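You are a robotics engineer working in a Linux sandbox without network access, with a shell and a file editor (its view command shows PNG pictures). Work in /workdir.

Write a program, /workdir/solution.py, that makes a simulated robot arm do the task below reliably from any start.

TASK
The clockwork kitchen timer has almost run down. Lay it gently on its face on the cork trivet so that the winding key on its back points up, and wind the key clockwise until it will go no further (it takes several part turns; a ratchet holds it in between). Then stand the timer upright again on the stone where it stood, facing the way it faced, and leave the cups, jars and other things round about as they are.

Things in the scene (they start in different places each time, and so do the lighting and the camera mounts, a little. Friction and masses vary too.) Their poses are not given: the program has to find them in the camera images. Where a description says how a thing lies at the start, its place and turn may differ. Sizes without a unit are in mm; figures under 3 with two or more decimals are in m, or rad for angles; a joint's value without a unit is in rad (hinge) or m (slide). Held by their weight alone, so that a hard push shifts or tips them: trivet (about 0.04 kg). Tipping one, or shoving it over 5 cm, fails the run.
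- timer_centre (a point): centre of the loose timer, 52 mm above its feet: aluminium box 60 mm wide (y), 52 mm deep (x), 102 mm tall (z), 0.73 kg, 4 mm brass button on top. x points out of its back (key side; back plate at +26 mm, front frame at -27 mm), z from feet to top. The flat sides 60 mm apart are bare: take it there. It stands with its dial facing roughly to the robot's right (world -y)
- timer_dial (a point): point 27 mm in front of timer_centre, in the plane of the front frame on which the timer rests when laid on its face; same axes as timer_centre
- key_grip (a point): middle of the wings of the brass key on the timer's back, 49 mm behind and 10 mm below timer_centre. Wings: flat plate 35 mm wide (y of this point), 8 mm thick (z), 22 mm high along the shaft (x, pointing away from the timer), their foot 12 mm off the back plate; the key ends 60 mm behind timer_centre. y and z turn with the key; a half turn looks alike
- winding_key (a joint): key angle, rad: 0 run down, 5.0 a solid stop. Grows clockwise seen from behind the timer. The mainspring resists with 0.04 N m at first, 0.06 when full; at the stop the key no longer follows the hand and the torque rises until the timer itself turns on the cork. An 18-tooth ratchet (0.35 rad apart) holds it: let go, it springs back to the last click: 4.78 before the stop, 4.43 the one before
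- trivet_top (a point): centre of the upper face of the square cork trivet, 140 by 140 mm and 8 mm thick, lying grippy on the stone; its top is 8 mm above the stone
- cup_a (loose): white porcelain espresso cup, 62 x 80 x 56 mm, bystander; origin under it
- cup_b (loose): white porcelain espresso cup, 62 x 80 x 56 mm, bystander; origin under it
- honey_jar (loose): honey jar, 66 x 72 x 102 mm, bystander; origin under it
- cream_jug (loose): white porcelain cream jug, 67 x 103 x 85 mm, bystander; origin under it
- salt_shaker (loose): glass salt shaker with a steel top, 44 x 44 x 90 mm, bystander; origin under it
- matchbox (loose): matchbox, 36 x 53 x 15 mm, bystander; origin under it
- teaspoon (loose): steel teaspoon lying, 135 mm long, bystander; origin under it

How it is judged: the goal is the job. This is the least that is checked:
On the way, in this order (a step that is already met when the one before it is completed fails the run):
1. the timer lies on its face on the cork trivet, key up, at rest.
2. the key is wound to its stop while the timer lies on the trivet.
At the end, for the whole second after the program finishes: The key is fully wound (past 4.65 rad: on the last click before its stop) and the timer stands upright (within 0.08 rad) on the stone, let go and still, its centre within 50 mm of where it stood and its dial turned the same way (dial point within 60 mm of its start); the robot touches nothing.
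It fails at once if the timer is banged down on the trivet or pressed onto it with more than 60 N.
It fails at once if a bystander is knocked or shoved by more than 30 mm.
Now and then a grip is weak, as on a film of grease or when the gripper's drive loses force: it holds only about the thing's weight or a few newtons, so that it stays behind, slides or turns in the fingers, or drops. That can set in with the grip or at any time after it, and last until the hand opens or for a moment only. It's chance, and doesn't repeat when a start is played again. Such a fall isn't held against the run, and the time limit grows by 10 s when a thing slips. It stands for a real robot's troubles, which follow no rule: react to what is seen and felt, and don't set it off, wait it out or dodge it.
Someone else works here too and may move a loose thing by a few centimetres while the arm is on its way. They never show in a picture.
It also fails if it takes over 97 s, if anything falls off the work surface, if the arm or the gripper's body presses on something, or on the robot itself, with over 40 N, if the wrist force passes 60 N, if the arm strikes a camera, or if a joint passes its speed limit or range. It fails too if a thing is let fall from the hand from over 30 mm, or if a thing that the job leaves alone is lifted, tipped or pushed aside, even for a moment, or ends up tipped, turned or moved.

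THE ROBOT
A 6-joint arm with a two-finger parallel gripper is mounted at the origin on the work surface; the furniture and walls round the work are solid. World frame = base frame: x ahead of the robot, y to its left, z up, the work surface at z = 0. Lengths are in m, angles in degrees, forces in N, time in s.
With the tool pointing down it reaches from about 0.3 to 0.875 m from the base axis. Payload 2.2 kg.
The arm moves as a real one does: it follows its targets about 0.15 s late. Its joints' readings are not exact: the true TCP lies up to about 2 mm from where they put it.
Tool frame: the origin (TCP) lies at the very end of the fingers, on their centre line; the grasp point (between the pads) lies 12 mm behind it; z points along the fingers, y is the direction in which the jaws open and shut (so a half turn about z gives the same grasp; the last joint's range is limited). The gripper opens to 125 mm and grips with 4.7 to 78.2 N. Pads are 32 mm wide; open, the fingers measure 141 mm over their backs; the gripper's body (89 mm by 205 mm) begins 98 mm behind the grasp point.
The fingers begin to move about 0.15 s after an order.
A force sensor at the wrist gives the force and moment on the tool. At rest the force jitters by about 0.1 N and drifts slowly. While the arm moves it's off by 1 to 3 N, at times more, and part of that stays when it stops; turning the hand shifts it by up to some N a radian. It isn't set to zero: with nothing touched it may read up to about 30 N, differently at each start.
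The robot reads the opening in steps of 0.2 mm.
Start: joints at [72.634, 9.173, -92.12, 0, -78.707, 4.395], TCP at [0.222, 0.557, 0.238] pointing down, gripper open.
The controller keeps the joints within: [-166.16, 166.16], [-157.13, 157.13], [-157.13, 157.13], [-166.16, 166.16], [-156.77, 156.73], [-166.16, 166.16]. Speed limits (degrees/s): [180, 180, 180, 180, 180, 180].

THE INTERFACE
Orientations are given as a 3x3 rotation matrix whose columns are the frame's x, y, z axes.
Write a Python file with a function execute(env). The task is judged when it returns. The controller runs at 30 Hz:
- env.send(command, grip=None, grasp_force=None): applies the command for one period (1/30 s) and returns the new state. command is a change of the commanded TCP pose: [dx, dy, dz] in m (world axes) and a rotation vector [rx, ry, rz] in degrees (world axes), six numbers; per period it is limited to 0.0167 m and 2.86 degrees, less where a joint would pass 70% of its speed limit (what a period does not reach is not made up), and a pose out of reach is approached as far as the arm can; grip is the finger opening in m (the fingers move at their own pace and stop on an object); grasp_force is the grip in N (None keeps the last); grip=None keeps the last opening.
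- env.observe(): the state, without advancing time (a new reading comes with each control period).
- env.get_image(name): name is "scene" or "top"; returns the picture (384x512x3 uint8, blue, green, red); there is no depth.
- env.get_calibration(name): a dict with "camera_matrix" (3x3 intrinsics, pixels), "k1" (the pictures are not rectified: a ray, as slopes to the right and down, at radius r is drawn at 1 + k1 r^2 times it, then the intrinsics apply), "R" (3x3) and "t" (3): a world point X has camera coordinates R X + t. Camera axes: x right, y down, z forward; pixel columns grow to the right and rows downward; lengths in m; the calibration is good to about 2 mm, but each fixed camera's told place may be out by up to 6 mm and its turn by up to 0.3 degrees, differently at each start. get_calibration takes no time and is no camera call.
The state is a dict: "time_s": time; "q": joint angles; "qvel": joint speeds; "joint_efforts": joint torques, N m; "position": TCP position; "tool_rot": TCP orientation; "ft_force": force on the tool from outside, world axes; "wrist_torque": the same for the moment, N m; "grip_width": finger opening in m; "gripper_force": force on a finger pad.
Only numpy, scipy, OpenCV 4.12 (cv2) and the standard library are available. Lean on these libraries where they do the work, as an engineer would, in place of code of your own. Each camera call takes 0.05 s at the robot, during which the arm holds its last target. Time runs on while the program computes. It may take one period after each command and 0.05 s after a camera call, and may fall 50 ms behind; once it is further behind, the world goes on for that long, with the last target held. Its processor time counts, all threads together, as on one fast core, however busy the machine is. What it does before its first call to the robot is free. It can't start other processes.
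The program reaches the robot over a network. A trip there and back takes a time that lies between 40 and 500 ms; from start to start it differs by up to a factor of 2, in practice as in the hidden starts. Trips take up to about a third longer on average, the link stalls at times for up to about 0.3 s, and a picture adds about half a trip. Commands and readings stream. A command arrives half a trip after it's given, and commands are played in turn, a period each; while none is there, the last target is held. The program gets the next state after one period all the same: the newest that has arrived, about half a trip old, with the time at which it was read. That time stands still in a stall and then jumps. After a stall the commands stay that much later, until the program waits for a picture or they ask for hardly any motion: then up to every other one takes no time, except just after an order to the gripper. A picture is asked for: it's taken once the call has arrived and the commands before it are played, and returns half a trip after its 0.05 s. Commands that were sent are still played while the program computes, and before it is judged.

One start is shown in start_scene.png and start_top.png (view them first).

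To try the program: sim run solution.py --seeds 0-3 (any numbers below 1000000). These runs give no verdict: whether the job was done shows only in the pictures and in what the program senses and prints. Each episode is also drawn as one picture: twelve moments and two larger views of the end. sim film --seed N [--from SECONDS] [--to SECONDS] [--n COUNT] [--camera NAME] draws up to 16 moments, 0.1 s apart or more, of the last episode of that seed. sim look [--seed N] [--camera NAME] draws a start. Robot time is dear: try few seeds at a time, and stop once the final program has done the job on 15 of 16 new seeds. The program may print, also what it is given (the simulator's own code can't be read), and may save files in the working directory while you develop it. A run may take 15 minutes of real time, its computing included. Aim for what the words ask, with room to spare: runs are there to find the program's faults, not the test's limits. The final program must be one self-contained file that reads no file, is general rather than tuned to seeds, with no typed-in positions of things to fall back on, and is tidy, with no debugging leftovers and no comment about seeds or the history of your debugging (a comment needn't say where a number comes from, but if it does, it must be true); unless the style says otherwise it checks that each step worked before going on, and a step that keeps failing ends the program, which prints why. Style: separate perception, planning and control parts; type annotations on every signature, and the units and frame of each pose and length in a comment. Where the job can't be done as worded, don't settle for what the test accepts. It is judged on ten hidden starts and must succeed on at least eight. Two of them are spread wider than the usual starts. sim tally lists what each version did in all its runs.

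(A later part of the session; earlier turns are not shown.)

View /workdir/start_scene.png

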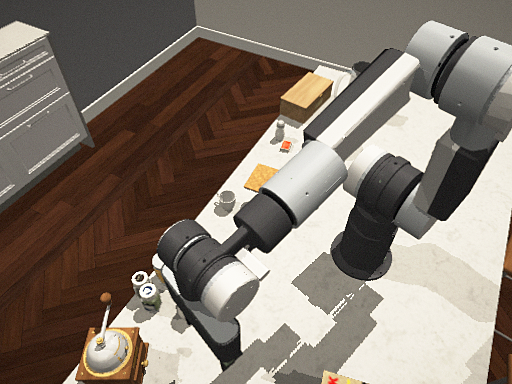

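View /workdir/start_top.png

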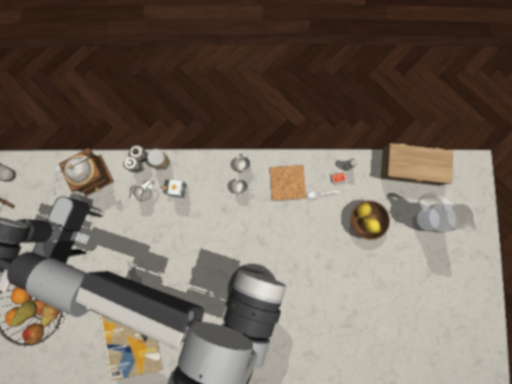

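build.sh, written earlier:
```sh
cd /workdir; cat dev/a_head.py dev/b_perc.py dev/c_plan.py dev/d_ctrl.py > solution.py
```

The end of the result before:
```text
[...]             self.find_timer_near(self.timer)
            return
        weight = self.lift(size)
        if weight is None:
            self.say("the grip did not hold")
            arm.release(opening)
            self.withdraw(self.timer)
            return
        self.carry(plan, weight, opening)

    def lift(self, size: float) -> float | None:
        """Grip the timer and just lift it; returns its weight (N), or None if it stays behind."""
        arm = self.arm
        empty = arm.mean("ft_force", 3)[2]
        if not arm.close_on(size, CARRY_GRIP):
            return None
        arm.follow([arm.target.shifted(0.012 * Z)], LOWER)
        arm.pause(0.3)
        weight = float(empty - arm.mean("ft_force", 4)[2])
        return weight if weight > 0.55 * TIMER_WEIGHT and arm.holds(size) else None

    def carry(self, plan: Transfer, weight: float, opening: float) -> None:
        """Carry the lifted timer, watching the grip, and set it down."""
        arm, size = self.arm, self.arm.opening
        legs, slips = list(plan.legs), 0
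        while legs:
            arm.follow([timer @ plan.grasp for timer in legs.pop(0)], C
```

```bash
cd /workdir && cat dev/ed.py && cat dev/build.sh && sed -n 1,620p solution.py
```

```bash
cd /workdir && sed -n 620,1230p solution.py | head -c 29000
```

```text
def edit(f,*pairs):
    s=open(f).read()
    for a,b in zip(pairs[::2],pairs[1::2]):
        assert s.count(a)==1,(s.count(a),a);s=s.replace(a,b)
    open(f,'w').write(s)
def between(f,a,b,new):
    s=open(f).read();i=s.index(a);j=s.index(b,i) if b else len(s);open(f,'w').write(s[:i]+new+s[j:])
A,B,C,D=[f'/workdir/dev/{n}.py' for n in('a_head','b_perc','c_plan','d_ctrl')]
cd /workdir; cat dev/a_head.py dev/b_perc.py dev/c_plan.py dev/d_ctrl.py > solution.py
cat solution.py dev/rec.py > dev/run.py
"""Lay a clockwork timer on its face on a trivet, wind it fully, stand it back.

Lengths are in m, angles in rad, forces in N and times in s unless noted.
Frames:
  world  robot base: x ahead, y left, z up, the stone at z = 0
  tool   origin at the finger tips, z along the fingers, y along the jaw travel
  timer  origin at its centre, x out of its back (key side), z from feet to top
"""
from __future__ import annotations

from itertools import product
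from typing import Any, Callable, Iterator, NamedTuple, Sequence

import cv2
import numpy as np
from numpy.typing import ArrayLike
from scipy.ndimage import uniform_filter1d
from scipy.interpolate import interp1d
from scipy.optimize import differential_evolution, least_squares
from scipy.spatial.transform import Rotation, Slerp

Array = np.ndarray
X, Y, Z = np.eye(3)
DEG = np.pi / 180


class Failure(Exception):
    """A step cannot be done; the message says why."""


# ============================================================== geometry

class Pose(NamedTuple):
    """A frame within a parent frame."""
    p: Array  # origin, m, parent frame
    R: Array  # columns are the frame's axes, parent frame

    def __matmul__(self, other: Pose) -> Pose:
        return Pose(self.p + self.R @ other.p, self.R @ other.R)

    def inverse(self) -> Pose:
        return Pose(-self.R.T @ self.p, self.R.T)

    def apply(self, points: Array) -> Array:
        """Points (m) from this frame into the parent frame."""
        return points @ self.R.T + self.p

    def shifted(self, offset: Array) -> Pose:
        """Moved by an offset (m, parent frame)."""
        return Pose(self.p + offset, self.R)

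    def at_height(self, z: float) -> Pose:
        """With its origin at height z (m, parent frame)."""
        return self.shifted((z - self.p[2]) * Z)


def turn(axis: Array, angle: ArrayLike) -> Array:
    """Rotation matrix (or a stack of them) about a unit axis."""
    return Rotation.from_rotvec(np.multiply.outer(angle, axis)).as_matrix()


def rotation_between(start: Array, end: Array) -> Array:
    """Rotation vector (rad, parent frame) from one orientation to another."""
    return Rotation.from_matrix(end @ start.T).as_rotvec()


def angle_between(start: Array, end: Array) -> float:
    return float(np.linalg.norm(rotation_between(start, end)))


def level_distance(a: Pose, b: Pose) -> float:
    """Horizontal distance (m) between two world poses."""
    return float(np.linalg.norm((a.p - b.p)[:2]))


def azimuth(vector: Array) -> float:
    return float(np.arctan2(vector[1], vector[0]))


def wrap(angle: ArrayLike, period: float = 2 * np.pi) -> ArrayLike:
    """The equivalent angle nearest to zero."""
    return (angle + period / 2) % period - period / 2


def box(low: ArrayLike, high: ArrayLike) -> Array:
    """Corners of an axis-aligned box."""
    return np.array(list(product(*zip(low, high))), float)


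def cylinder(axis: int, centre: ArrayLike, length: float, radius: float) -> Array:
    """Rim points of a cylinder lying along a coordinate axis."""
    angles = np.linspace(0, 2 * np.pi, 16, endpoint=False)
    rims = [(end, radius * np.cos(a), radius * np.sin(a))
            for end in (-length / 2, length / 2) for a in angles]
    return np.roll(rims, axis, axis=1) + centre


# ============================================================== the things

# Timer; m, timer frame.
CASE_LOW, CASE_HIGH = np.array([-0.027, -0.030, -0.051]), np.array([0.026, 0.030, 0.051])
BUTTON = np.array([0.0, 0.0, 0.054])
KEY = np.array([0.049, 0.0, -0.010])
WINGS = np.vstack([box((-0.003, -0.0175, -0.003), (0.006, 0.0175, 0.003)),  # about KEY, run down
                   box((-0.011, -0.006, -0.003), (0.011, 0.006, 0.003)),
                   box((0.010, -0.012, -0.003), (0.011, 0.012, 0.003))])
SHAFT = cylinder(0, (-0.015, 0, 0), 0.010, 0.004)  # about KEY
KEY_SWEEP = cylinder(0, (-0.003, 0, 0), 0.028, 0.019)  # about KEY: the key at any angle
WING_THICKNESS = 0.008
OUTLINE = np.vstack([box((-0.027, -0.030, -0.052), (0.026, 0.030, 0.050)),
                     BUTTON, KEY + (0.011, 0, 0.010), KEY + (0.011, 0, -0.010)])
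TIMER_WEIGHT = 0.73 * 9.81  # N
KEY_STOP, LAST_CLICK, CLICK = 5.0, 4.78, 0.35  # rad

# Ways in which the timer can rest, as its orientation in the world at zero yaw.
UPRIGHT = np.eye(3)
FACE_DOWN = turn(Y, -90 * DEG)
PROPPED_ON_KEY = turn(Y, 43 * DEG)
RESTS = (UPRIGHT, FACE_DOWN, PROPPED_ON_KEY, turn(Y, np.pi),
         turn(X, 90 * DEG), turn(X, -90 * DEG))

TRIVET_SIDE, TRIVET_TOP = 0.140, 0.008  # m
TRIVET_CORNERS = box((-0.07, -0.07, 0), (0.07, 0.07, 0))  # m, about its top's centre
CLUTTER_TOP = 0.115  # m, world z: nothing in the working area is taller


def underside(timer: Pose) -> float:
    """World z (m) of the lowest point of the timer at a world pose."""
    return float(timer.apply(OUTLINE)[:, 2].min())


def resting(place: Array, R: Array, support: float) -> Pose:
    """World pose of the timer over a place (m, world xy) on a surface at z = support."""
    pose = Pose(np.array([place[0], place[1], 0.0]), R)
    return pose.at_height(support - underside(pose))


def support_height(places: Array, trivet: Pose) -> Array:
    """World z (m) of the surface under world points: the trivet's top or the stone."""
    inside = np.abs(trivet.inverse().apply(places)[..., :2]).max(axis=-1) < TRIVET_SIDE / 2
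    return inside * TRIVET_TOP


def rests_as(timer: Pose, rest: Array) -> bool:
    """Whether the same side is up as in the given way of resting."""
    return bool(timer.R[2] @ rest[2] > np.cos(20 * DEG))


# ============================================================== the robot

# Joint axes and the offset (m) leading to each joint, in the preceding link's frame.
# The last link's frame is moved out to the finger tips.
JOINT_AXES = np.array([Z, Y, -Y, Z, -Y, Z])
JOINT_OFFSETS = np.array([(0, 0, 0.3396), (0, 0.0159, 0), (0, 0, 0.4041),
                          (0, 0, 0.5444), (0, -0.0618, 0), (0, 0, 0.3934)])
JOINT_LIMITS = np.array([166.16, 157.13, 157.13, 166.16, 156.73, 166.16]) * DEG
PAD_DEPTH = 0.012  # m from the finger tips back to the grasp point

# Convex outlines of the robot's parts; m, in the frame of the link with the given index.
HAND_BODY = box((-0.032, -0.103, -0.210), (0.032, 0.103, -0.110))
HAND_BRACKET = box((-0.060, -0.015, -0.130), (-0.030, 0.015, -0.092))
LINK_SHAPES = (
    (0, cylinder(2, (0, 0, -0.170), 0.340, 0.090)),
    (0, cylinder(1, (0, 0.035, 0), 0.270, 0.080)),
    (1, cylinder(2, (0, 0.115, 0.200), 0.400, 0.058)),
    (2, cylinder(1, (0, 0.070, 0), 0.240, 0.071)),
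    (2, cylinder(2, (0, 0, 0.215), 0.430, 0.053)),
    (3, cylinder(2, (0, 0, -0.060), 0.120, 0.035)),
    (3, cylinder(1, (0, -0.022, 0), 0.165, 0.046)),
    (5, cylinder(2, (0, 0, -0.300), 0.200, 0.036)),
    (5, HAND_BODY),
    (5, HAND_BRACKET),
)


def finger_shapes(opening: float) -> list[Array]:
    """Outlines of both fingers (m, tool frame)."""
    return [box((-0.016, side * opening / 2, -0.110), (0.016, side * (opening / 2 + 0.008), 0))
            for side in (-1, 1)]


def link_poses(joints: Array) -> list[Pose]:
    """World poses of the six links; the last one is the tool frame."""
    turns = Rotation.from_rotvec(JOINT_AXES * (joints + (0, 0, 0, 0, 0, np.pi))[:, None])
    poses = [Pose(np.zeros(3), np.eye(3))]
    for offset, R in zip(JOINT_OFFSETS, turns.as_matrix()):
        poses.append(poses[-1] @ Pose(offset, R))
    return poses[1:]


def solve_joints(tool: Pose, guess: Array | None = None) -> Array | None:
    """Joint angles for a world pose of the tool, or None if it is not comfortably in reach.

    With a guess the solution continues from it; without, it is the elbow-up one.
    """
    def miss(joints: Array) -> Array:
        reached = link_poses(joints)[-1]
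        return np.r_[reached.p - tool.p, 0.2 * (reached.R - tool.R).ravel()]

    wrist = tool.apply(-JOINT_OFFSETS[-1])
    heading = azimuth(wrist)
    elbow_up = np.array([heading, 0.2, -1.8, 0, -1.3, wrap(heading - azimuth(tool.R[:, 1]) - np.pi / 2)])
    fit = least_squares(miss, elbow_up if guess is None else guess, method="lm", xtol=1e-3, max_nfev=100)
    joints = wrap(fit.x) if guess is None else fit.x
    within_range = (np.abs(joints) < JOINT_LIMITS - 5 * DEG).all()
    bent = joints[2] < -20 * DEG and joints[4] < -15 * DEG
    clear_of_base = (np.linalg.norm(wrist[:2]) > 0.27
                     and np.linalg.norm(tool.apply(HAND_BODY)[:, :2], axis=1).min() > 0.17)
    return joints if fit.cost < 1e-6 and within_range and bent and clear_of_base else None


# ============================================================== perception

class Camera:
    """A fixed camera, with a correction for the error in its told place."""

    def __init__(self, calibration: dict[str, Any]) -> None:
        self.K = np.asarray(calibration["camera_matrix"], float)
        self.k1 = float(calibration["k1"])
        self.R = np.asarray(calibration["R"], float)
        self.told_place = -self.R.T @ np.asarray(calibration["t"], float)  # m, world
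        self.correction = np.zeros(3)  # m, world

    @property
    def place(self) -> Array:
        return self.told_place + self.correction

    def project(self, points: Array) -> Array:
        """Pixels (column, row) of world points (m)."""
        rays = (points - self.place) @ self.R.T
        slopes = rays[..., :2] / rays[..., 2:]
        radial = 1 + self.k1 * (slopes[..., :1] ** 2 + slopes[..., 1:] ** 2)
        return slopes * radial * np.diag(self.K)[:2] + self.K[:2, 2]

    def lift(self, pixels: Array, z: float) -> Array:
        """World points (m) at height z that are drawn at the given pixels."""
        slopes = cv2.undistortPoints(np.asarray(pixels, float).reshape(-1, 1, 2), self.K,
                                     np.array([self.k1, 0, 0, 0]))[:, 0]
        rays = np.c_[slopes, np.ones(len(slopes))] @ self.R
        return self.place + rays * (z - self.place[2]) / rays[:, 2:]

    def unhidden(self, joints: Array, opening: float) -> Array:
        """Image that is 1 where the robot does not block the view and 0 where it does."""
        mask = np.ones((384, 512), np.uint8)
        links = link_poses(joints)
        for link, shape in (*LINK_SHAPES, *((5, f) for f in finger_shapes(opening))):
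            fill_hull(mask, self.project(links[link].apply(shape)), 0)
        return cv2.erode(mask, np.ones((3, 3), np.uint8)).astype(np.float32)


def fill_hull(image: Array, pixels: Array, value: float) -> None:
    hull = cv2.convexHull(np.round(np.clip(pixels, -5000, 5000) * 16).astype(np.int32))
    cv2.fillConvexPoly(image, hull, value, shift=4)


def blur(image: Array, sigma: float) -> Array:
    return cv2.GaussianBlur(image, (0, 0), sigma)


def sample(image: Array, pixels: Array) -> Array:
    """Interpolated image values at a two-dimensional array of pixels; 0 outside."""
    return cv2.remap(image, pixels.astype(np.float32), None, cv2.INTER_LINEAR)


def above_flood(image: Array, seeds: Array) -> Array:
    """What stands out of an image once the seeds' levels have spread through what they adjoin."""
    for _ in range(40):
        seeds = np.minimum(cv2.dilate(seeds, None), image)
    return np.maximum(image - np.maximum(seeds, 0) - 0.02, 0)


class View:
    """One picture, reduced to the cues that the models are matched against."""

    def __init__(self, camera: Camera, picture: Array, joints: Array, opening: float) -> None:
        self.camera = camera
        self.clear = camera.unhidden(joints, opening)
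        colour = blur(picture.astype(np.float32), 0.6)
        coarse = colour[::4, ::4].reshape(-1, 3)
        stone = np.median(coarse[coarse[:, 0] > np.percentile(coarse[:, 0], 70)], axis=0)
        # Colour ratios, which shadows leave unchanged; both are zero on anything grey.
        blue, green, red = cv2.split(colour / stone)
        self.light = red  # 1 on the stone
        self.yellow = (green - blue) / (green + blue + 0.1)
        self.red = (red - green) / (red + green + 0.1)
        self.tint = np.clip((np.abs(self.yellow) + np.abs(self.red) - 0.03) / 0.2, 0, 1)
        self.cork = self.tint * (self.red > 0.3 * self.yellow) * (self.yellow > 0.25 * self.red)

        # Brass is what is yellower than the cork, wood or honey that it adjoins.
        disc = cv2.getStructuringElement(cv2.MORPH_ELLIPSE, (9, 9))
        gold = above_flood(self.yellow, cv2.morphologyEx(self.yellow, cv2.MORPH_OPEN, disc))
        self.brass = np.tanh(blur(gold, 1.2) / 0.08) * self.clear

        # Squared colour gradient as (cos, sin) of its doubled direction, contrast-normalised.
        tone = np.sqrt(colour / stone)
        gx, gy = (cv2.Scharr(tone, cv2.CV_32F, *order) / 32 for order in ((1, 0), (0, 1)))
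        xx, xy, yy = (cv2.transform(g, np.ones((1, 3)) / 3) for g in (gx * gx, gx * gy, gy * gy))
        self.gradient = np.sqrt(xx + yy) + 1e-6
        scale = self.clear / (self.gradient * (np.sqrt(blur(xx + yy, 2.0)) + 0.012))
        self.edges = cv2.merge([(xx - yy) * scale, 2 * xy * scale, self.clear])

    def brass_spots(self) -> Array:
        """Pixels at which the brass cue peaks."""
        peaks = (self.brass == cv2.dilate(self.brass, np.ones((5, 5), np.uint8))) & (self.brass > 0.25)
        return np.argwhere(peaks)[:, ::-1].astype(float)


def maximise(score: Callable[[Array], Array], reach: ArrayLike, rounds: int = 32) -> tuple[Array, float]:
    """Best parameters within +-reach, and their score; score takes one row per candidate."""
    fit = differential_evolution(
        lambda columns: -score(columns.T), [(-r, r) for r in reach], x0=np.zeros(len(reach)),
        popsize=14, maxiter=rounds, tol=1e-3, mutation=(0.4, 0.9), recombination=0.9,
        vectorized=True, updating="deferred", polish=False, rng=0)
    return fit.x, -float(fit.fun)


def case_edges() -> tuple[Array, Array, Array]:
    """Points along the case's edges (m, timer frame), and the two faces that meet at each."""
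    points, directions, faces = [], [], []
    for axis, first, second in product(range(3), (0, 1), (0, 1)):
        a, b = (axis + 1) % 3, (axis + 2) % 3
        count = round((CASE_HIGH - CASE_LOW)[axis] / 0.011)
        for along in (np.arange(count) + 0.75) / (count + 0.5):
            share = np.roll([along, first, second], axis)
            points.append(CASE_LOW + share * (CASE_HIGH - CASE_LOW))
            directions.append(np.eye(3)[axis])
            faces.append((a + 3 * first, b + 3 * second))
    return np.array(points), np.array(directions), np.array(faces)
< truncated lines 339-352 >
... None]
    total = np.zeros(len(p))
    for view in views:
        edge, ahead, grey, key, button = np.split(view.camera.project(world), splits, axis=1)
        eye = np.einsum("nij,ni->nj", R, view.camera.place - p)  # m, timer frame
        facing = np.c_[eye < CASE_LOW, eye > CASE_HIGH]
        du, dv = np.moveaxis(ahead - edge, -1, 0)
        length = np.hypot(du, dv) + 1e-6
        cos2, sin2, clear = np.moveaxis(sample(view.edges, edge), -1, 0)
        across = ((dv * dv - du * du) * cos2 - 2 * du * dv * sin2) / length ** 2
        weight = facing[:, EDGE_FACES].any(axis=2) * length
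        total += (weight * (across - 0.25 * clear)).sum(axis=1) / 40

        # Along its outline the grey case stands out from whatever is coloured behind it.
        normal = np.stack([dv, -du], axis=-1) / length[..., None]
        normal *= np.sign((normal * (edge - grey.mean(axis=1, keepdims=True))).sum(axis=-1, keepdims=True))
        contrast = sample(view.tint, edge + 1.2 * normal) - sample(view.tint, edge - 1.2 * normal)
        outline = facing[:, EDGE_FACES].sum(axis=2) == 1
        total += (outline * length * clear * contrast).sum(axis=1) / 40

        # The case hides the key and the button from most of their far side.
        sight = eye / np.linalg.norm(eye, axis=1, keepdims=True)
        for pixels, outward in ((key, sight[:, 0] + 0.55), (button, sight[:, 2])):
            found = sample(view.brass, pixels) - 0.3 * sample(view.clear, pixels)
            total += np.clip(outward / 0.3, 0, 1) * found.mean(axis=1)
        total -= 1.5 * (sample(view.tint, grey) * sample(view.clear, grey)).mean(axis=1)
    return total


def refine_resting(views: Sequence[View], guess: Pose, reach: float, swing: float) -> tuple[Pose, float]:
    """Best world pose within a level shift (m) and a yaw of a guess, and its match."""
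    def poses(x: Array) -> tuple[Array, Array]:
        return guess.p + x[:, :2] @ (X, Y), turn(Z, x[:, 2]) @ guess.R

    best, match = maximise(lambda x: timer_match(views, *poses(x)), (reach, reach, swing))
    return Pose(*(part[0] for part in poses(best[None]))), match


def search_timer(views: Sequence[View], attitudes: Sequence[Array], swing: float,
                 near: Array, radius: float, trivet: Pose) -> tuple[Pose, float]:
    """World pose and match of the resting timer, tried with its brass on each brass spot.

    It is sought within a radius (m) of a world point, in each of the world
    orientations given, turned about the vertical by up to +-swing.
    """
    yaws = turn(Z, np.linspace(-swing, swing, 1 + round(swing / (5 * DEG))))
    spots = [(view.camera, pixels) for view in views if len(pixels := view.brass_spots())]
    guesses: list[tuple[float, Pose]] = []
    for attitude in attitudes:
        R = yaws @ attitude
        height = resting(near, attitude, 0.0).p[2]
        places = [np.broadcast_to(near, (1, len(R), 3))]
        for (camera, pixels), mark in product(spots, (KEY, BUTTON)):
            marks = camera.lift(pixels, height + attitude[2] @ mark + TRIVET_TOP / 2)
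            marks = marks[np.linalg.norm((marks - near)[:, :2], axis=1) < radius]
            places.append(marks[:, None] - R @ mark)
        p = np.concatenate(places).reshape(-1, 3)
        p[:, 2] = height + support_height(p, trivet)
        R = np.tile(R, (len(p) // len(R), 1, 1))
        match = timer_match(views, p, R)
        for _ in range(3):
            i = match.argmax()
            guesses.append((match[i], Pose(p[i], R[i])))
            alike = (np.linalg.norm(p - p[i], axis=1) < 0.015) & ((R * R[i]).sum(axis=(1, 2)) > 2.8)
            match[alike] = -np.inf
    guesses.sort(key=lambda guess: -guess[0])
    fits = [refine_resting(views, pose, 0.012, 15 * DEG) for _, pose in guesses[:2 + len(attitudes) // 2]]
    return max(fits, key=lambda fit: fit[1])


def find_slip(views: Sequence[View], expected: Pose, tool: Pose) -> Pose | None:
    """World pose of the held timer if it has clearly slid or turned between the pads."""
    def poses(x: Array) -> tuple[Array, Array]:
        return expected.p + x[:, :3] @ tool.R.T, turn(tool.R[:, 1], x[:, 3]) @ expected.R

    def score(x: Array) -> Array:
        doubt = 4.0 * np.linalg.norm(x[:, :3], axis=1) + 0.2 * np.abs(x[:, 3])
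        return timer_match(views, *poses(x)) - doubt

    _, match_in_place = maximise(score, (0.008, 0.008, 0.008, 5 * DEG))
    fits = [maximise(score, reach, 50) for reach in ((0.020, 0.008, 0.020, 25 * DEG),
                                                      (0.050, 0.008, 0.050, 70 * DEG))]
    slip, match = max(fits, key=lambda fit: fit[1])
    if match < max(match_in_place, 0.0) + 0.2:
        return None
    return Pose(*(part[0] for part in poses(slip[None] * (1, 0, 1, 1))))


def read_key(views: Sequence[View], timer: Pose) -> float | None:
    """Key angle, up to half turns, from the outline of its wings; None if they are hidden."""
    half, zoom, slack = 11, 4, 2  # pixels, drawing scale, pixels
    angles = np.arange(0, 180, 4) * DEG
    match = np.zeros(len(angles))
    for view in views:
        centre = np.round(view.camera.project(timer.apply(KEY)))
        patch, clear = (cv2.getRectSubPix(image, (2 * half + 1,) * 2, tuple(centre))
                        for image in (view.yellow, view.clear))
        if clear[half - 5:half + 6, half - 5:half + 6].min() < 1:
            continue
        swept = np.zeros_like(patch)
        fill_hull(swept, view.camera.project(timer.apply(KEY + KEY_SWEEP)) - centre + half, 1.0)
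        patch = above_flood(patch, patch * (1 - cv2.dilate(swept, None)))
        patch = cv2.resize(patch, None, fx=zoom, fy=zoom, interpolation=cv2.INTER_LINEAR)
        for i, R in enumerate(turn(-X, angles)):
            drawing = np.zeros(((2 * (half - slack) + 1) * zoom,) * 2, np.float32)
            for part in (WINGS @ R.T, SHAFT):
                pixels = view.camera.project(timer.apply(KEY + part)) - centre
                fill_hull(drawing, (pixels + half - slack + 0.5) * zoom - 0.5, 1.0)
            match[i] += cv2.matchTemplate(patch, blur(drawing, zoom), cv2.TM_CCOEFF_NORMED).max()
    if match.max() < 0.4:
        return None
    return float(angles[uniform_filter1d(match, 3, mode="wrap").argmax()])


def refine_trivet(views: Sequence[View], guess: Pose, reach: float, swing: float) -> tuple[Pose, float]:
    """World pose of the trivet's top near a guess, and the share of its rim that was seen."""
    sides = turn(Z, np.arange(4) * np.pi / 2)
    along = np.linspace(-0.45, 0.45, 10) * TRIVET_SIDE
    # Pairs of points just inside and just outside the rim; m, trivet frame.
    rim = np.array([[R @ (TRIVET_SIDE / 2 + step, a, 0) for R in sides for a in along]
                    for step in (-0.005, 0.005)]).reshape(-1, 3)
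    outward = np.tile(np.repeat(sides[:, :, 0], len(along), axis=0), (2, 1)) @ guess.R.T

    def score(x: Array) -> Array:
        world = rim @ (turn(Z, x[:, 2]) @ guess.R).transpose(0, 2, 1) + (guess.p + x[:, :2] @ (X, Y))[:, None]
        total = -0.5 * np.linalg.norm(x[:, :2], axis=1)
        for view, cork in zip(views, corks):
            near_side = outward @ (view.camera.place - guess.p) > 0  # there the foot is the outline
            pixels = view.camera.project(world - np.outer(near_side * TRIVET_TOP, Z))
            inner, outer = np.split(sample(cork, pixels), 2, axis=1)
            clear = np.minimum(*np.split(sample(view.clear, pixels), 2, axis=1))
            total += (clear * (inner - outer)).mean(axis=1)
        return total

    corks = [blur(view.cork, 1.0) for view in views]
    (dx, dy, yaw), seen = maximise(score, (reach, reach, swing))
    return Pose(guess.p + (dx, dy, 0), turn(Z, yaw) @ guess.R), seen


def find_trivet(view: View) -> Pose:
    """World pose of the trivet's top: of the cork-coloured patches, the best square of its size."""
    cork = view.cork * view.clear * (view.light > 0.45)
    patches = blur(cork, 8.0) - blur(cork, 16.0)
    peaks = np.argwhere(patches == cv2.dilate(patches, np.ones((15, 15), np.uint8)))
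    peaks = peaks[np.argsort(-patches[tuple(peaks.T)])[:6]]
    fits = [refine_trivet([view], Pose(centre, np.eye(3)), 0.025, 50 * DEG)
            for centre in view.camera.lift(peaks[:, ::-1], TRIVET_TOP)]
    trivet, seen = max(fits, key=lambda fit: fit[1])
    if seen < 0.3:
        raise Failure("the trivet is not to be seen")
    return refine_trivet([view], trivet, 0.005, 4 * DEG)[0]


class Clutter:
    """What stands on the counter or lies beyond its edge, as outlined from above.

    Outlines of shadows count too, so it serves to rank choices and not to forbid them.
    """

    def __init__(self, view: View, timer: Pose, trivet: Pose) -> None:
        self.camera = view.camera
        wanted = np.zeros_like(view.clear)
        for outline in (timer.apply(OUTLINE), trivet.apply(TRIVET_CORNERS)):
            fill_hull(wanted, self.camera.project(outline), 1.0)
        matchbox = (view.red > 0.2) & (view.red > 1.2 * view.yellow) & (view.light > 0.6)  # red, and low
        ignored = cv2.dilate(np.maximum(np.maximum(wanted, matchbox), 1 - view.clear), np.ones((9, 9)))
        outlined = ((view.gradient > 0.014) | (view.tint > 0.4)) & (ignored == 0)
        disc = cv2.getStructuringElement(cv2.MORPH_ELLIPSE, (5, 5))
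        things = cv2.morphologyEx(outlined.astype(np.uint8), cv2.MORPH_CLOSE, disc)
        _, labels, stats, _ = cv2.connectedComponentsWithStats(1 - things, connectivity=4)
        things[stats[labels, cv2.CC_STAT_AREA] < 300] = 1  # the plain inside of a lid or a cup
        disc = cv2.getStructuringElement(cv2.MORPH_ELLIPSE, (9, 9))
        things = cv2.morphologyEx(things, cv2.MORPH_OPEN, disc)  # the spoon is thin, and low
        metres_per_pixel = self.camera.place[2] / self.camera.K[0, 0]
        self.gaps = metres_per_pixel * (cv2.distanceTransform(1 - things, cv2.DIST_L2, 5)
                                        - cv2.distanceTransform(things, cv2.DIST_L2, 5))

    def gap(self, points: Array) -> Array:
        """Level distance (m) from world points to the nearest thing; negative inside it."""
        return sample(self.gaps, self.camera.project(points)[None])[0]


# ============================================================== planning

LEAN = 35 * DEG  # of the hand over the standing timer; it leans 55 degrees over the lying one
GRASP_POINT = np.array([0.005, 0.0, 0.006])  # m, timer frame: by its centre of mass
STANDOFF = 0.100  # m back along the fingers, before and after a grasp
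TRAVEL_HEIGHT = 0.150  # m, world z of the empty finger tips between places
CARRY_HEIGHT = CLUTTER_TOP + 0.010  # m, world z of the carried timer's underside
TILT_HEIGHT = 0.105  # m, world z of the timer's centre while it is tilted over the trivet
HOVER_GAP = 0.070  # m under the timer before it is set down: more than it can slide in the pads
INNER_REACHES = (0.26, 0.30, 0.36)  # m: how near the base axis a route may pass, tried in turn
KEY_TIP_HEIGHT = 0.015  # m from the back plate up to the finger tips on the key


class Transfer(NamedTuple):
    """One move of the timer."""
    grasp: Pose  # the tool in the timer frame
    legs: list[list[Pose]]  # world poses of the timer; the grip is checked after each leg
    goal: Pose  # world pose of the timer at rest


def grasp_from(side: Array, jaw_axis: Array) -> Pose:
    """The tool in the timer frame, with the hand towards a side (a timer-frame direction)."""
    fingers = -side / np.linalg.norm(side)
    across = (OUTLINE - GRASP_POINT) @ jaw_axis
    centred = GRASP_POINT + jaw_axis * (across.min() + across.max()) / 2
    return Pose(centred + PAD_DEPTH * fingers, np.c_[np.cross(jaw_axis, fingers), jaw_axis, fingers])


# Comes from above and behind, so that it serves both the standing and the lying timer.
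SLANT = np.cos(LEAN) * Z + np.sin(LEAN) * X
SLANT_GRASP = grasp_from(SLANT, -Y)


def span(grasp: Pose) -> float:
    """Size (m) of the timer between the pads."""
    return float(np.ptp(OUTLINE @ grasp.R[:, 1]))


def backed_off(tool: Pose) -> Pose:
    return tool.shifted(-STANDOFF * tool.R[:, 2])


def reachable(tools: Sequence[Pose]) -> bool:
    """Whether the arm can pass through the tool's world poses without unwinding a joint."""
    joints = None
    for tool in tools:
        joints = solve_joints(tool, joints)
        if joints is None:
            return False
    return True


def share_seen(camera: Camera, joints: Array, points: Array) -> float:
    """Share of some world points (m) that the robot leaves in a camera's sight."""
    return float(sample(camera.unhidden(joints, 0.09), camera.project(points)[None]).mean())


def choose_lying_pose(trivet: Pose, home: Pose, clutter: Clutter, scene: Camera) -> Pose:
    """World pose for the timer on the trivet that leaves the low, leaning hand most room."""
    body = np.array(list(product([-0.032], np.linspace(-0.103, 0.103, 7), np.linspace(-0.17, -0.11, 4))))
    options = []
    for swing in np.arange(-50, 51, 10) * DEG:
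        lying = resting(trivet.p, turn(Z, azimuth(home.p - trivet.p) + swing) @ FACE_DOWN, TRIVET_TOP)
        tool = lying @ SLANT_GRASP
        points = tool.apply(body)
        body_room = np.maximum(clutter.gap(points), points[:, 2] - CLUTTER_TOP + 0.025).min()
        bracket_room = clutter.gap(tool.apply(HAND_BRACKET)).min()  # it hangs lower than the body
        options.append((min(body_room, 0.025) + 2 * min(bracket_room, 0.025) - 0.025 * abs(swing), lying))
    best_merit, best = -np.inf, None
    for merit, lying in sorted(options, key=lambda option: -option[0]):
        if merit <= best_merit:
            break
        tool = lying @ SLANT_GRASP
        if reachable([backed_off(tool), tool]):
            merit -= 0.03 * (1 - share_seen(scene, solve_joints(tool), lying.apply(KEY_POINTS)))
            if merit > best_merit:
                best_merit, best = merit, lying
    if best is None:
        raise Failure("the trivet is out of reach")
    return best


def choose_route(start: Array, end: Array, inner_reach: float, clutter: Clutter) -> Array:
    """Corners (m, world) of a short route that passes over as few things as it can."""
    across = np.cross(Z, end - start) / max(np.linalg.norm(end - start), 1e-6)
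    best_cost, best = np.inf, np.array([start, end])
    for bend, detour in product(((0.0, 0.85), (0.0, 0.6), (0.15, 1.0), (0.4, 1.0), (0.15, 0.85), (0.35, 0.65)), np.linspace(-0.24, 0.24, 25)):
        corners = np.array([start, *(start + (end - start) * b + detour * across for b in bend), end])
        points = np.linspace(corners[:-1], corners[1:], 10)
        lengths = np.linalg.norm(np.diff(corners, axis=0), axis=1)
        exposure = np.clip(1 - clutter.gap(points.reshape(-1, 3)) / 0.08, 0, 1).reshape(10, 3).mean(axis=0)
        cost = lengths @ (0.08 + exposure)
        if cost < best_cost and np.linalg.norm(points[1:-1, :, :2], axis=2).min() > inner_reach:
            best_cost, best = cost, corners
    return best
```

```text

def carry_legs(start: Pose, goal: Pose, trivet: Pose, clutter: Clutter) -> Iterator[list[list[Pose]]]:
    """Ways to bring the timer between two world poses: turned the short way round, then the long.

    It crosses the counter above everything that stands there, and is tilted low over the cork.
    """
    tilt = Rotation.align_vectors(Z, start.R @ goal.R[2])[0]
    short = float(rotation_between(tilt.as_matrix() @ start.R, goal.R)[2])
    from_cork, to_cork = (bool(support_height(pose.p, trivet)) for pose in (start, goal))
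    tilt_first = tilt.magnitude() > 20 * DEG and not to_cork
    attitude = tilt.as_matrix() @ start.R if tilt_first else start.R
    local = from_cork and to_cork
    height = TILT_HEIGHT if local else resting(start.p, attitude, CARRY_HEIGHT).p[2]
    ends = start.at_height(0.05).p, goal.at_height(0.05).p

    for yaw, inner_reach in product((short, short - np.copysign(2 * np.pi, short)), INNER_REACHES):
        nearby = level_distance(start, goal) < 0.1
        corners = np.array(ends) if nearby else choose_route(*ends, inner_reach, clutter)
        travelled = np.r_[0, np.cumsum(np.linalg.norm(np.diff(corners, axis=0), axis=1) + 1e-6)]
        shares = np.union1d(travelled / travelled[-1], np.linspace(0, 1, 6))
        places = interp1d(travelled / travelled[-1], corners, axis=0)(shares)
        crossing = [Pose(p, turn(Z, share * yaw) @ attitude).at_height(height) for p, share in zip(places, shares)]
        arrival = [goal.shifted(HOVER_GAP * Z)]
        if tilt_first:
            lifted = start.at_height(TILT_HEIGHT if from_cork else height + 0.01)
            yield [[lifted, Pose(lifted.p, attitude)], crossing + arrival]
        elif tilt.magnitude() > 20 * DEG:
            yield [crossing, [crossing[-1].at_height(TILT_HEIGHT)] + arrival]
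        else:
            yield [crossing + arrival]


def plan_with(grasp: Pose, start: Pose, goal: Pose, trivet: Pose, clutter: Clutter) -> Transfer | None:
    for legs in carry_legs(start, goal, trivet, clutter):
        tools = [timer @ grasp for timer in (start, *(pose for leg in legs for pose in leg), goal)]
        if reachable([backed_off(tools[0]), *tools, backed_off(tools[-1])]):
            return Transfer(grasp, legs, goal)
    return None


def is_laid(timer: Pose, lying: Pose) -> bool:
    """Whether the timer lies well on the trivet, turned so that the slant grasp has room."""
    return (rests_as(timer, FACE_DOWN) and level_distance(timer, lying) < 0.03
            and angle_between(timer.R, lying.R) < 35 * DEG)


def plan_transfer(timer: Pose, goal: Pose, home: Pose, lying: Pose, trivet: Pose, clutter: Clutter) -> Transfer:
    """The next move towards the goal (home or lying), however the timer rests; world poses."""
    up = timer.R[2]
    if rests_as(timer, UPRIGHT):
        options = [(SLANT, Y, goal), (Z, Y, home)]
    elif rests_as(timer, FACE_DOWN):
        options = [(SLANT, Y, goal)] * is_laid(timer, lying) + [(X, Y, lying)]
    elif rests_as(timer, PROPPED_ON_KEY):
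        options = [(up + Z, Y, home), (up, Y, home)]
    else:
        side = np.eye(3)[np.abs(up).argmax()] * np.sign(up)
        swing = azimuth(lying.R @ Z) - azimuth(lying.R @ side)
        options = [(np.cos(LEAN) * side + np.sin(LEAN) * X, np.cross(side, X),
                    Pose(lying.p, turn(Z, swing) @ lying.R))]
    for (side, jaw_axis, end), flip in product(options, (-1, 1)):
        transfer = plan_with(grasp_from(side, flip * jaw_axis), timer, end, trivet, clutter)
        if transfer is not None:
            return transfer
    raise Failure("the timer rests where the hand cannot take it")


def plan_after_slip(timer: Pose, grasp: Pose, goal: Pose, lying: Pose, trivet: Pose, clutter: Clutter) -> Transfer:
    """Go on to the goal if the changed grasp allows it; else put the timer on the cork."""
    standing = resting(lying.p, lying.R @ FACE_DOWN.T, TRIVET_TOP)
    for end in (goal, lying, standing):
        lean = np.arccos(-(end @ grasp).R[2, 2])
        if lean < (62 if rests_as(end, FACE_DOWN) else 42) * DEG:
            if level_distance(timer, end) < 0.06 and angle_between(timer.R, end.R) < 25 * DEG:
                return Transfer(grasp, [[end.shifted(HOVER_GAP * Z)]], end)
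            transfer = plan_with(grasp, timer, end, trivet, clutter)
            if transfer is not None:
                return transfer
    raise Failure("the timer has turned in the hand and cannot be put down")


def plan_travel(start: Pose, joints: Array, end: Pose) -> list[Pose]:
    """World poses that take the empty tool over everything, turning it as the joints must."""
    end_joints = solve_joints(end)
    if end_joints is None:
        raise Failure("a pose is out of reach")
    if np.linalg.norm(end.p - start.p) < 0.06 and np.abs(end_joints - joints).max() < 35 * DEG:
        return [end]
    first, last = (pose.at_height(max(pose.p[2], TRAVEL_HEIGHT)) for pose in (start, end))
    between = [Pose(first.p + share * (last.p - first.p), link_poses(joints + share * (end_joints - joints))[-1].R)
               for share in np.linspace(0, 1, 9)[1:-1]]
    return [first, *between, last, end]


def plan_vantage(joints: Array, cameras: Sequence[Camera], centre: Array) -> Pose:
    """World pose of the tool, high and to one side, that clears the view of a world point (m)."""
    area = centre * (1, 1, 0) + np.array(list(product((-0.08, 0, 0.08), (-0.08, 0, 0.08), (0, 0.08))))
    stances = [np.array([heading, 0, -100, 0, -80, np.clip(joints[5] / DEG, -140, 140)]) * DEG
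               for heading in range(-70, 71, 10)]
    best = max(stances, key=lambda stance: sum(share_seen(camera, stance, area) for camera in cameras)
               - 0.1 * abs(stance[0] - joints[0]))
    return link_poses(best)[-1]


def key_grasp(timer: Pose, key_angle: float) -> Pose:
    """World pose of the tool, pointing down, with its pads flat on the wings at a key angle."""
    wings = timer.R @ turn(-X, key_angle) @ Y
    return Pose(timer.apply(np.array([CASE_HIGH[0] + KEY_TIP_HEIGHT, 0, KEY[2]])),
                turn(Z, azimuth(wings)) @ np.diag([1, -1, -1]))


def plan_stroke(timer: Pose, key_angle: float) -> tuple[Pose, float]:
    """Of the two grasps on the key, the one that can turn further clockwise, and how far."""
    options = [(tool, JOINT_LIMITS[5] - 8 * DEG - joints[5])
               for tool in (key_grasp(timer, key_angle), key_grasp(timer, key_angle + np.pi))
               if (joints := solve_joints(tool)) is not None]
    if not options:
        raise Failure("the key is out of reach")
    return max(options, key=lambda option: option[1])


def time_path(poses: Sequence[Pose], speed: float, spin: float, period: float) -> list[Pose]:
    """One pose per period along a path, at up to speed (m/s) and spin (rad/s), corners rounded."""
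    p = np.array([pose.p for pose in poses])
    R = Rotation.from_matrix([pose.R for pose in poses])
    durations = np.maximum(np.linalg.norm(np.diff(p, axis=0), axis=1) / speed,
                           (R[1:] * R[:-1].inv()).magnitude() / spin)
    knots = np.r_[0, np.cumsum(durations + 1e-6)]
    window = 7 if speed > 0.05 else 3  # periods
    times = np.clip(np.arange(1 - window, knots[-1] / period + window) * period, 0, knots[-1])
    quats = Slerp(knots, R)(times).as_quat()
    quats[1:] *= np.cumprod(np.sign((quats[1:] * quats[:-1]).sum(axis=1)))[:, None]
    track = np.c_[interp1d(knots, p, axis=0)(times), quats]
    for _ in range(2):
        track = uniform_filter1d(track, window, axis=0, mode="nearest")
    return [Pose(*pose) for pose in zip(track[:, :3], Rotation.from_quat(track[:, 3:]).as_matrix())]


# ============================================================== control

PERIOD = 1 / 30  # s
# Paces as (m/s, rad/s).
TRAVEL, CARRY, APPROACH = (0.35, 80 * DEG), (0.20, 60 * DEG), (0.08, 40 * DEG)
LOWER, TOUCH = (0.040, 20 * DEG), (0.008, 20 * DEG)
WIND_FAST, WIND_SLOW = 60 * DEG, 8 * DEG  # rad/s
WIND_ACCELERATION = 2.5  # rad/s^2
# Pad forces, N.  The lighter ones let the timer give way in the pads when it meets a surface.
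CARRY_GRIP, LOWERING_GRIP, SEATING_GRIP, KEY_GRIP = 70.0, 18.0, 7.0, 35.0
KEY_OPENING = 0.055  # m


class Arm:
    """Streams poses and finger orders to the robot and keeps its recent readings."""

    def __init__(self, env: Any) -> None:
        self.env = env
        self.readings = [env.observe()]
        self.target = self.pose  # commanded world pose of the tool

    @property
    def pose(self) -> Pose:
        """Measured world pose of the tool."""
        return Pose(np.array(self.readings[-1]["position"]), np.array(self.readings[-1]["tool_rot"]))

    @property
    def joints(self) -> Array:
        return np.radians(self.readings[-1]["q"])

    @property
    def opening(self) -> float:
        return float(self.readings[-1]["grip_width"])

    def mean(self, key: str, count: int) -> Array:
        """Mean of the last few readings of a quantity."""
        return np.mean([reading[key] for reading in self.readings[-count:]], axis=0)

    def step(self, target: Pose, opening: float | None = None, force: float | None = None) -> None:
        """One control period towards a world pose of the tool."""
        change = np.r_[target.p - self.target.p, rotation_between(self.target.R, target.R) / DEG]
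        reading = self.env.send(change, grip=opening, grasp_force=force)
        self.target = target
        if reading["time_s"] > self.readings[-1]["time_s"]:
            self.readings = [*self.readings[-59:], reading]

    def pause(self, seconds: float) -> None:
        """Hold still until the readings are that much newer."""
        end = self.readings[-1]["time_s"] + seconds
        while self.readings[-1]["time_s"] < end:
            self.step(self.target)

    def settle(self) -> None:
        """Wait for the arm to arrive, out of contact; if it stops elsewhere, take that as the target."""
        moved_at = self.readings[-1]["time_s"]
        for _ in range(90):
            self.step(self.target)
            now, speed = self.readings[-1]["time_s"], np.abs(self.mean("qvel", 2)).max()
            if speed > 0.8:  # degrees/s
                moved_at = now
            elif (np.linalg.norm(self.pose.p - self.target.p) < 0.002
                  and angle_between(self.pose.R, self.target.R) < 0.5 * DEG):
                return
            elif now - moved_at > 0.6:
                self.target = self.pose
                return

    def follow(self, path: Sequence[Pose], pace: tuple[float, float],
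               stop: Callable[[], bool] = lambda: False) -> bool:
        """Move the tool through world poses; returns False if the stop condition cut it short."""
        for target in time_path([self.target, *path], *pace, PERIOD):
            self.step(target)
            if stop():
                return False
        return True

    def travel(self, end: Pose, opening: float) -> None:
        """Bring the empty tool to a world pose."""
        self.step(self.target, opening)
        self.follow(plan_travel(self.target, self.joints, end), TRAVEL)
        self.settle()

    def approach(self, end: Pose) -> bool:
        """Move straight to a world pose; backs out and returns False if something is met."""
        start, free = self.target, self.mean("ft_force", 3)
        if self.follow([end], APPROACH, lambda: np.linalg.norm(self.mean("ft_force", 2) - free) > 8.0):
            self.settle()
            return True
        self.follow([start], CARRY)
        self.settle()
        return False

    def close_on(self, size: float, force: float) -> bool:
        """Close the fingers gently; returns whether they hold something of that size (m) firmly."""
        for opening in np.arange(self.opening, size - 0.006, -0.07 * PERIOD):
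            self.step(self.target, max(opening, 0.0), force)
        self.step(self.target, 0.0, force)
        for _ in range(24):
            self.step(self.target)
            if self.holds(size) and self.mean("gripper_force", 3) > 0.7 * force:
                return True
        return False

    def holds(self, size: float) -> bool:
        return abs(self.opening - size) < 0.004

    def release(self, opening: float) -> None:
        for _ in range(45):
            self.step(self.target, opening)
            if self.opening > opening - 0.004:
                return
        raise Failure("the fingers do not open")

    def set_down(self, seated: Pose, support: float, weight: float, grip: float) -> bool:
        """Lower the held timer until a surface (world z = support, m) bears it, flat.

        seated is the world pose of the tool at which that is expected.
        Returns whether the timer touched down there, as it does if it has not slipped.
        """
        self.step(self.target, force=grip)
        self.pause(0.1)
        carrying = self.mean("ft_force", 4)[2]

        def load() -> float:
            return float(self.mean("ft_force", 3)[2] - carrying)

        def is_seated() -> bool:
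            return load() > 35.0 or (load() > weight + 2.0 and self.pose.p[2] < seated.p[2] + 0.008)

        finger_gap = seated.apply(np.vstack(finger_shapes(self.opening)))[:, 2].min() - support
        floor = seated.shifted(-min(finger_gap - 0.001, 0.020) * Z)
        if self.follow([seated.shifted(0.012 * Z)], LOWER, lambda: load() > 5.0):
            self.follow([floor], TOUCH, lambda: load() > 3.5)
        self.step(self.target, force=SEATING_GRIP)
        self.pause(0.5)
        as_expected = abs(self.pose.p[2] - seated.p[2]) < 0.010
        if not is_seated():
            self.follow([floor], TOUCH, is_seated)
            self.pause(0.4)
        return bool(as_expected)

    def turn_key(self, to_stop: float, room: float, free_force: float) -> tuple[float, bool]:
        """Turn the held key clockwise by up to room, slowly where its stop is expected.

        free_force is the vertical force (N) read before the key was gripped.
        Returns how far it turned and whether the stop was felt: a step in the
        torque, with the pads still flat on the wings.
        """
        start, turned, speed, sunk, blocked = self.target, 0.0, 0.0, 0.0, False
        history = []  # last joint's angle and torque about the key (N m), per period
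        end = min(room, to_stop + 25 * DEG)
        while turned < end and not blocked and self.holds(WING_THICKNESS):
            braking = np.sqrt(2 * WIND_ACCELERATION * max(min(to_stop - 7 * DEG, end) - turned, 0))
            speed = min(speed + WIND_ACCELERATION * PERIOD, np.clip(braking, WIND_SLOW, WIND_FAST))
            turned += speed * PERIOD
            # Bear down by 2 N or more, so that the timer stays on the cork and does not hang from the key.
            load = self.mean("ft_force", 3)[2] - free_force
            sunk = np.clip(sunk + 0.00025 * (2.0 - load) * PERIOD, 0.0, 0.004)
            self.step(Pose(start.p - sunk * Z, turn(-Z, turned) @ start.R))
            history.append((self.joints[5], self.mean("wrist_torque", 3)[2]))
            if len(history) > 10:
                swing, rise = history[-1] - np.median(history[-22:-8], axis=0)
                blocked = rise > 0.045 + 0.5 * abs(swing)  # the sensor's zero shifts as the hand turns
        self.pause(0.35)
        return turned, bool(blocked and self.holds(WING_THICKNESS))


# ============================================================== the job

ATTEMPTS = 6
FAIR_MATCH, SURE_MATCH = 0.5, 0.9


def looks_wound(key_angle: float) -> bool:
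    """Whether a reading of the key's angle puts it on the last click, not on one before."""
    return -0.7 * CLICK < key_angle - LAST_CLICK < 1.5 * CLICK


class Job:
    """Looks, plans and acts in turn, checking each step.  All poses are world poses."""
    timer: Pose  # where the timer was last seen
    home: Pose  # where it stood
    lying: Pose  # where it is to lie
    trivet: Pose
    clutter: Clutter

    def __init__(self, env: Any) -> None:
        self.env = env
        self.arm = Arm(env)
        self.cameras = {name: Camera(env.get_calibration(name)) for name in ("scene", "top")}
        self.views: list[View] = []  # the latest, scene first
        self.touched = False

    def run(self) -> None:
        self.survey()
        self.lay_down()
        self.wind()
        self.stand_up()

    def say(self, message: str) -> None:
        print(f"{self.arm.readings[-1]['time_s']:5.1f} s  {message}")

    # -------------------------------------------------- looking

    def look(self) -> list[View]:
        self.views = [View(camera, self.env.get_image(name), self.arm.joints, self.arm.opening)
                      for name, camera in self.cameras.items()]
        self.arm.step(self.arm.target)
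        return self.views

    def look_from_aside(self, centre: Array) -> list[View]:
        """Take the arm out of both cameras' view of a world point (m), and look."""
        self.arm.travel(plan_vantage(self.arm.joints, list(self.cameras.values()), centre), self.arm.opening)
        return self.look()

    def survey(self) -> None:
        """Find the trivet and the timer, from a better vantage if the first look leaves doubt."""
        scene, top = self.look()
        if not self.size_up(scene, top, top):
            scene, _ = self.look_from_aside((self.timer.p + self.trivet.p) / 2)
            self.size_up(scene, self.views[1], top)
        self.home = self.timer
        self.clutter = Clutter(top, self.timer, self.trivet)
        self.lying = choose_lying_pose(self.trivet, self.home, self.clutter, scene.camera)

    def size_up(self, scene: View, top: View, first_top: View) -> bool:
        """Bring the cameras to agree on the trivet, then find the timer; returns if both are sure."""
        trivet = find_trivet(first_top)
        in_scene, seen = refine_trivet([scene], trivet, 0.028, 0.5 * DEG)
        self.trivet = trivet.shifted(0.4 * (in_scene.p - trivet.p))
        top.camera.correction = top.camera.correction + self.trivet.p - trivet.p
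        scene.camera.correction = scene.camera.correction + self.trivet.p - in_scene.p
        self.timer, match = search_timer([scene, top], [turn(Z, 90 * DEG)], 70 * DEG, 0.4 * X, 0.5, self.trivet)
        return seen > 0.15 and match > SURE_MATCH

    def update_trivet(self) -> None:
        """Follow the trivet if the latest views show that it has been moved."""
        trivet, seen = refine_trivet(self.views, self.trivet, 0.06, 30 * DEG)
        if seen > 0.15 and level_distance(trivet, self.trivet) > 0.010:
            self.say("the trivet has moved")
            self.trivet = trivet
            self.lying = resting(trivet.p, self.lying.R, TRIVET_TOP)

    def search_near(self, expected: Pose) -> tuple[Pose, float]:
        """Look for the timer resting as expected, give or take a nudge; returns pose and match."""
        return search_timer(self.look(), [expected.R], 30 * DEG, expected.p, 0.11, self.trivet)

    def find_timer_near(self, expected: Pose) -> None:
        self.timer, match = self.search_near(expected)
        if match < SURE_MATCH:
            self.find_timer_anyhow(expected.p)

    def recheck_timer(self) -> bool:
        """Take a last look before reaching in; returns whether the timer is still where it was."""
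        pose, match = self.search_near(self.timer)
        if level_distance(pose, self.timer) < 0.010 and angle_between(pose.R, self.timer.R) < 12 * DEG:
            if match > SURE_MATCH:
                self.timer = pose
            return True
        if match < refine_resting(self.views, self.timer, 0.005, 5 * DEG)[1] + 0.3:
            return True
        self.say("the timer has moved")
        if match > SURE_MATCH:
            self.timer = pose
        else:
            self.find_timer_anyhow(self.timer.p)
        return False

    def find_timer_anyhow(self, near: Array) -> None:
        """Update the timer's pose, however it has come to rest around a world point (m)."""
        for radius in (0.25, 0.45):
            views = self.look_from_aside(near)
            self.update_trivet()
            self.timer, match = search_timer(views, RESTS, np.pi, near, radius, self.trivet)
            if match > SURE_MATCH:
                return
            near = self.timer.p
        if match < FAIR_MATCH:
            raise Failure("the timer is lost from sight")

    def align_cameras(self, placed: Pose, jaw_axis: Array, firm: bool) -> None:
        """Correct the cameras by the timer in the latest views, which the arm has just placed.

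        Unless the grip was firm, the arm knows its place only along the jaw axis (world).
        """
        level = np.diag([1.0, 1.0, 0.0])
        miss = level @ (placed.p - self.timer.p)
        known = level if firm and np.linalg.norm(miss) < 0.012 else np.outer(jaw_axis, jaw_axis) @ level
        shared = known @ miss
        if np.linalg.norm(shared) > 0.012 or angle_between(placed.R, self.timer.R) > 8 * DEG:
            return
        for view in self.views:
            seen, match = refine_resting([view], self.timer, 0.008, 3 * DEG)
            own = self.timer.p - seen.p if match > SURE_MATCH else np.zeros(3)
            view.camera.correction = view.camera.correction + shared + own
        self.timer = Pose(self.timer.p + shared, placed.R)
        self.home, self.trivet, self.lying = (
            pose.shifted(shared) for pose in (self.home, self.trivet, self.lying))

    # -------------------------------------------------- moving the timer

    def lay_down(self) -> None:
        self.move_until(lambda: is_laid(self.timer, self.lying), lambda: self.lying, "laid on the trivet")

    def stand_up(self) -> None:
        self.move_until(lambda: level_distance(self.timer, self.home) < 0.025
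                        and angle_between(self.timer.R, self.home.R) < 15 * DEG,
                        lambda: self.home, "standing in its place")

    def move_until(self, done: Callable[[], bool], goal: Callable[[], Pose], state: str) -> None:
        for _ in range(ATTEMPTS):
            if not done():
                self.transfer(goal())
            if done():
                self.say(f"the timer is {state}")
                return
        raise Failure(f"the timer is still not {state} after {ATTEMPTS} attempts")

    def transfer(self, goal: Pose) -> None:
        """Make one attempt to move the timer towards a goal, and find where it ends up."""
        arm = self.arm
        plan = plan_transfer(self.timer, goal, self.home, self.lying, self.trivet, self.clutter)
        size = span(plan.grasp)
        opening = min(size + 0.032, 0.125)
        arm.travel(backed_off(self.timer @ plan.grasp), opening)
        unmoved = self.recheck_timer()
        if not self.touched:
            self.home = self.timer
        if not unmoved:
            return

        tool = self.timer @ plan.grasp
        arm.follow([backed_off(tool)], APPROACH)
        self.touched = True
        if not arm.approach(tool):
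            self.say("the fingers met something on the way in")
            self.find_timer_near(self.timer)
            return
        weight = self.lift(size)
        if weight is None:
            self.say("the grip did not hold")
            arm.release(opening)
            self.withdraw(self.timer)
            return
        self.carry(plan, weight, opening)

    def lift(self, size: float) -> float | None:
        """Grip the timer and just lift it; returns its weight (N), or None if it stays behind."""
        arm = self.arm
        empty = arm.mean("ft_force", 3)[2]
        if not arm.close_on(size, CARRY_GRIP):
            return None
        arm.follow([arm.target.shifted(0.012 * Z)], LOWER)
        arm.pause(0.3)
        weight = float(empty - arm.mean("ft_force", 4)[2])
        return weight if weight > 0.55 * TIMER_WEIGHT and arm.holds(size) else None

    def carry(self, plan: Transfer, weight: float, opening: float) -> None:
        """Carry the lifted timer, watching the grip, and set it down."""
        arm, size = self.arm, self.arm.opening
        legs, slips = list(plan.legs), 0
        while legs:
            arm.follow([timer @ plan.grasp for timer in legs.pop(0)], CARRY, lambda: not arm.holds(size))
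            if arm.holds(size):
                arm.settle()
                self.look()
            if not arm.holds(size):
                self.say("the timer fell out of the hand")
                fell_at = arm.pose.p
                arm.release(opening)
                arm.settle()
                self.find_timer_anyhow(fell_at)
                return
            held = find_slip(self.views, arm.pose @ plan.grasp.inverse(), arm.pose) if slips < 3 else None
            if held is not None:
                self.say("the timer has shifted in the hand")
                plan = plan_after_slip(held, held.inverse() @ arm.pose, plan.goal, self.lying, self.trivet, self.clutter)
                legs, slips = list(plan.legs), slips + 1

        goal, support = plan.goal, underside(plan.goal)
        if support > TRIVET_TOP / 2:
            self.update_trivet()
            goal = resting(self.trivet.p, goal.R, TRIVET_TOP)
        hover = goal.shifted(HOVER_GAP * Z) @ plan.grasp
        if np.linalg.norm(hover.p - arm.target.p) > 0.002:
            arm.follow([hover], APPROACH)
            arm.settle()
        # Held off its centre of mass, the timer would swing down in a lighter grip.
        as_expected = arm.set_down(goal @ plan.grasp, support, weight, CARRY_GRIP if slips else LOWERING_GRIP)
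        placed = resting((arm.pose @ plan.grasp.inverse()).p, goal.R, support)
        arm.release(opening)
        self.withdraw(placed)
        self.align_cameras(placed, arm.target.R[:, 1], as_expected and not slips)

    def withdraw(self, expected: Pose) -> None:
        """Draw the open fingers back from the timer and see how it rests."""
        self.arm.follow([backed_off(self.arm.target)], CARRY)
        self.arm.settle()
        self.find_timer_near(expected)

    # -------------------------------------------------- winding

    def key_angle(self, about: float) -> float:
        """The key's angle in the latest views, taken within a quarter turn of an estimate."""
        angle = read_key(self.views, self.timer)
        if angle is None:
            self.find_timer_anyhow(self.timer.p)
            angle = read_key(self.views, self.timer)
        if angle is None:
            raise Failure("the key is not to be seen")
        return about + wrap(angle - about, np.pi)

    def wind(self) -> None:
        """Turn the key, a stroke at a time, until its stop is both felt and seen."""
        angle, stops_felt = self.key_angle(np.pi / 2), 0  # almost run down: in its first half turn
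        for _ in range(ATTEMPTS):
            reached, felt = self.stroke(angle)
            stops_felt += felt
            likely = LAST_CLICK if felt else min(reached, KEY_STOP) - CLICK / 2
            angle = self.key_angle(likely)
            if not (felt and looks_wound(angle)):
                self.find_timer_anyhow(self.timer.p)
                angle = self.key_angle(likely)
            self.say(f"the key reads {angle:.2f} rad" + (", and its stop was felt" if felt else ""))
            if felt and (looks_wound(angle) or stops_felt > 1):
                return
            if angle > LAST_CLICK + 1.5 * CLICK:  # past the stop: it is half a turn less wound
                angle -= np.pi
            if not is_laid(self.timer, self.lying):
                self.lay_down()
        raise Failure(f"the key is still not at its stop after {ATTEMPTS} strokes")

    def stroke(self, angle: float) -> tuple[float, bool]:
        """Take the key at an angle, turn it and let go; returns its angle and if the stop was felt."""
        arm, planned_for = self.arm, self.timer
        # The pads come a little ahead of the wings, so that closing them winds the key.
        ahead = min(angle + 7 * DEG, KEY_STOP - 10 * DEG)
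        tool, room = plan_stroke(self.timer, ahead)
        arm.travel(backed_off(tool), KEY_OPENING)
        if not self.recheck_timer():
            return angle, False
        if not arm.approach(tool):
            self.say("the fingers met something on the way to the key")
            return angle, False
        free_force = arm.mean("ft_force", 5)[2]
        gripped = arm.close_on(WING_THICKNESS, KEY_GRIP)
        turned, blocked = arm.turn_key(KEY_STOP - ahead, room, free_force) if gripped else (0.0, False)
        arm.release(KEY_OPENING)
        self.withdraw(planned_for)
        if not gripped:
            self.say("the fingers did not close firmly on the wings")
        return ahead + turned, blocked and -0.08 < wrap(ahead + turned - KEY_STOP, np.pi) < 0.6


def execute(env: Any) -> None:
    cv2.setNumThreads(1)
    try:
        Job(env).run()
    except Failure as reason:
        print(f"Stopped: {reason}.")
```

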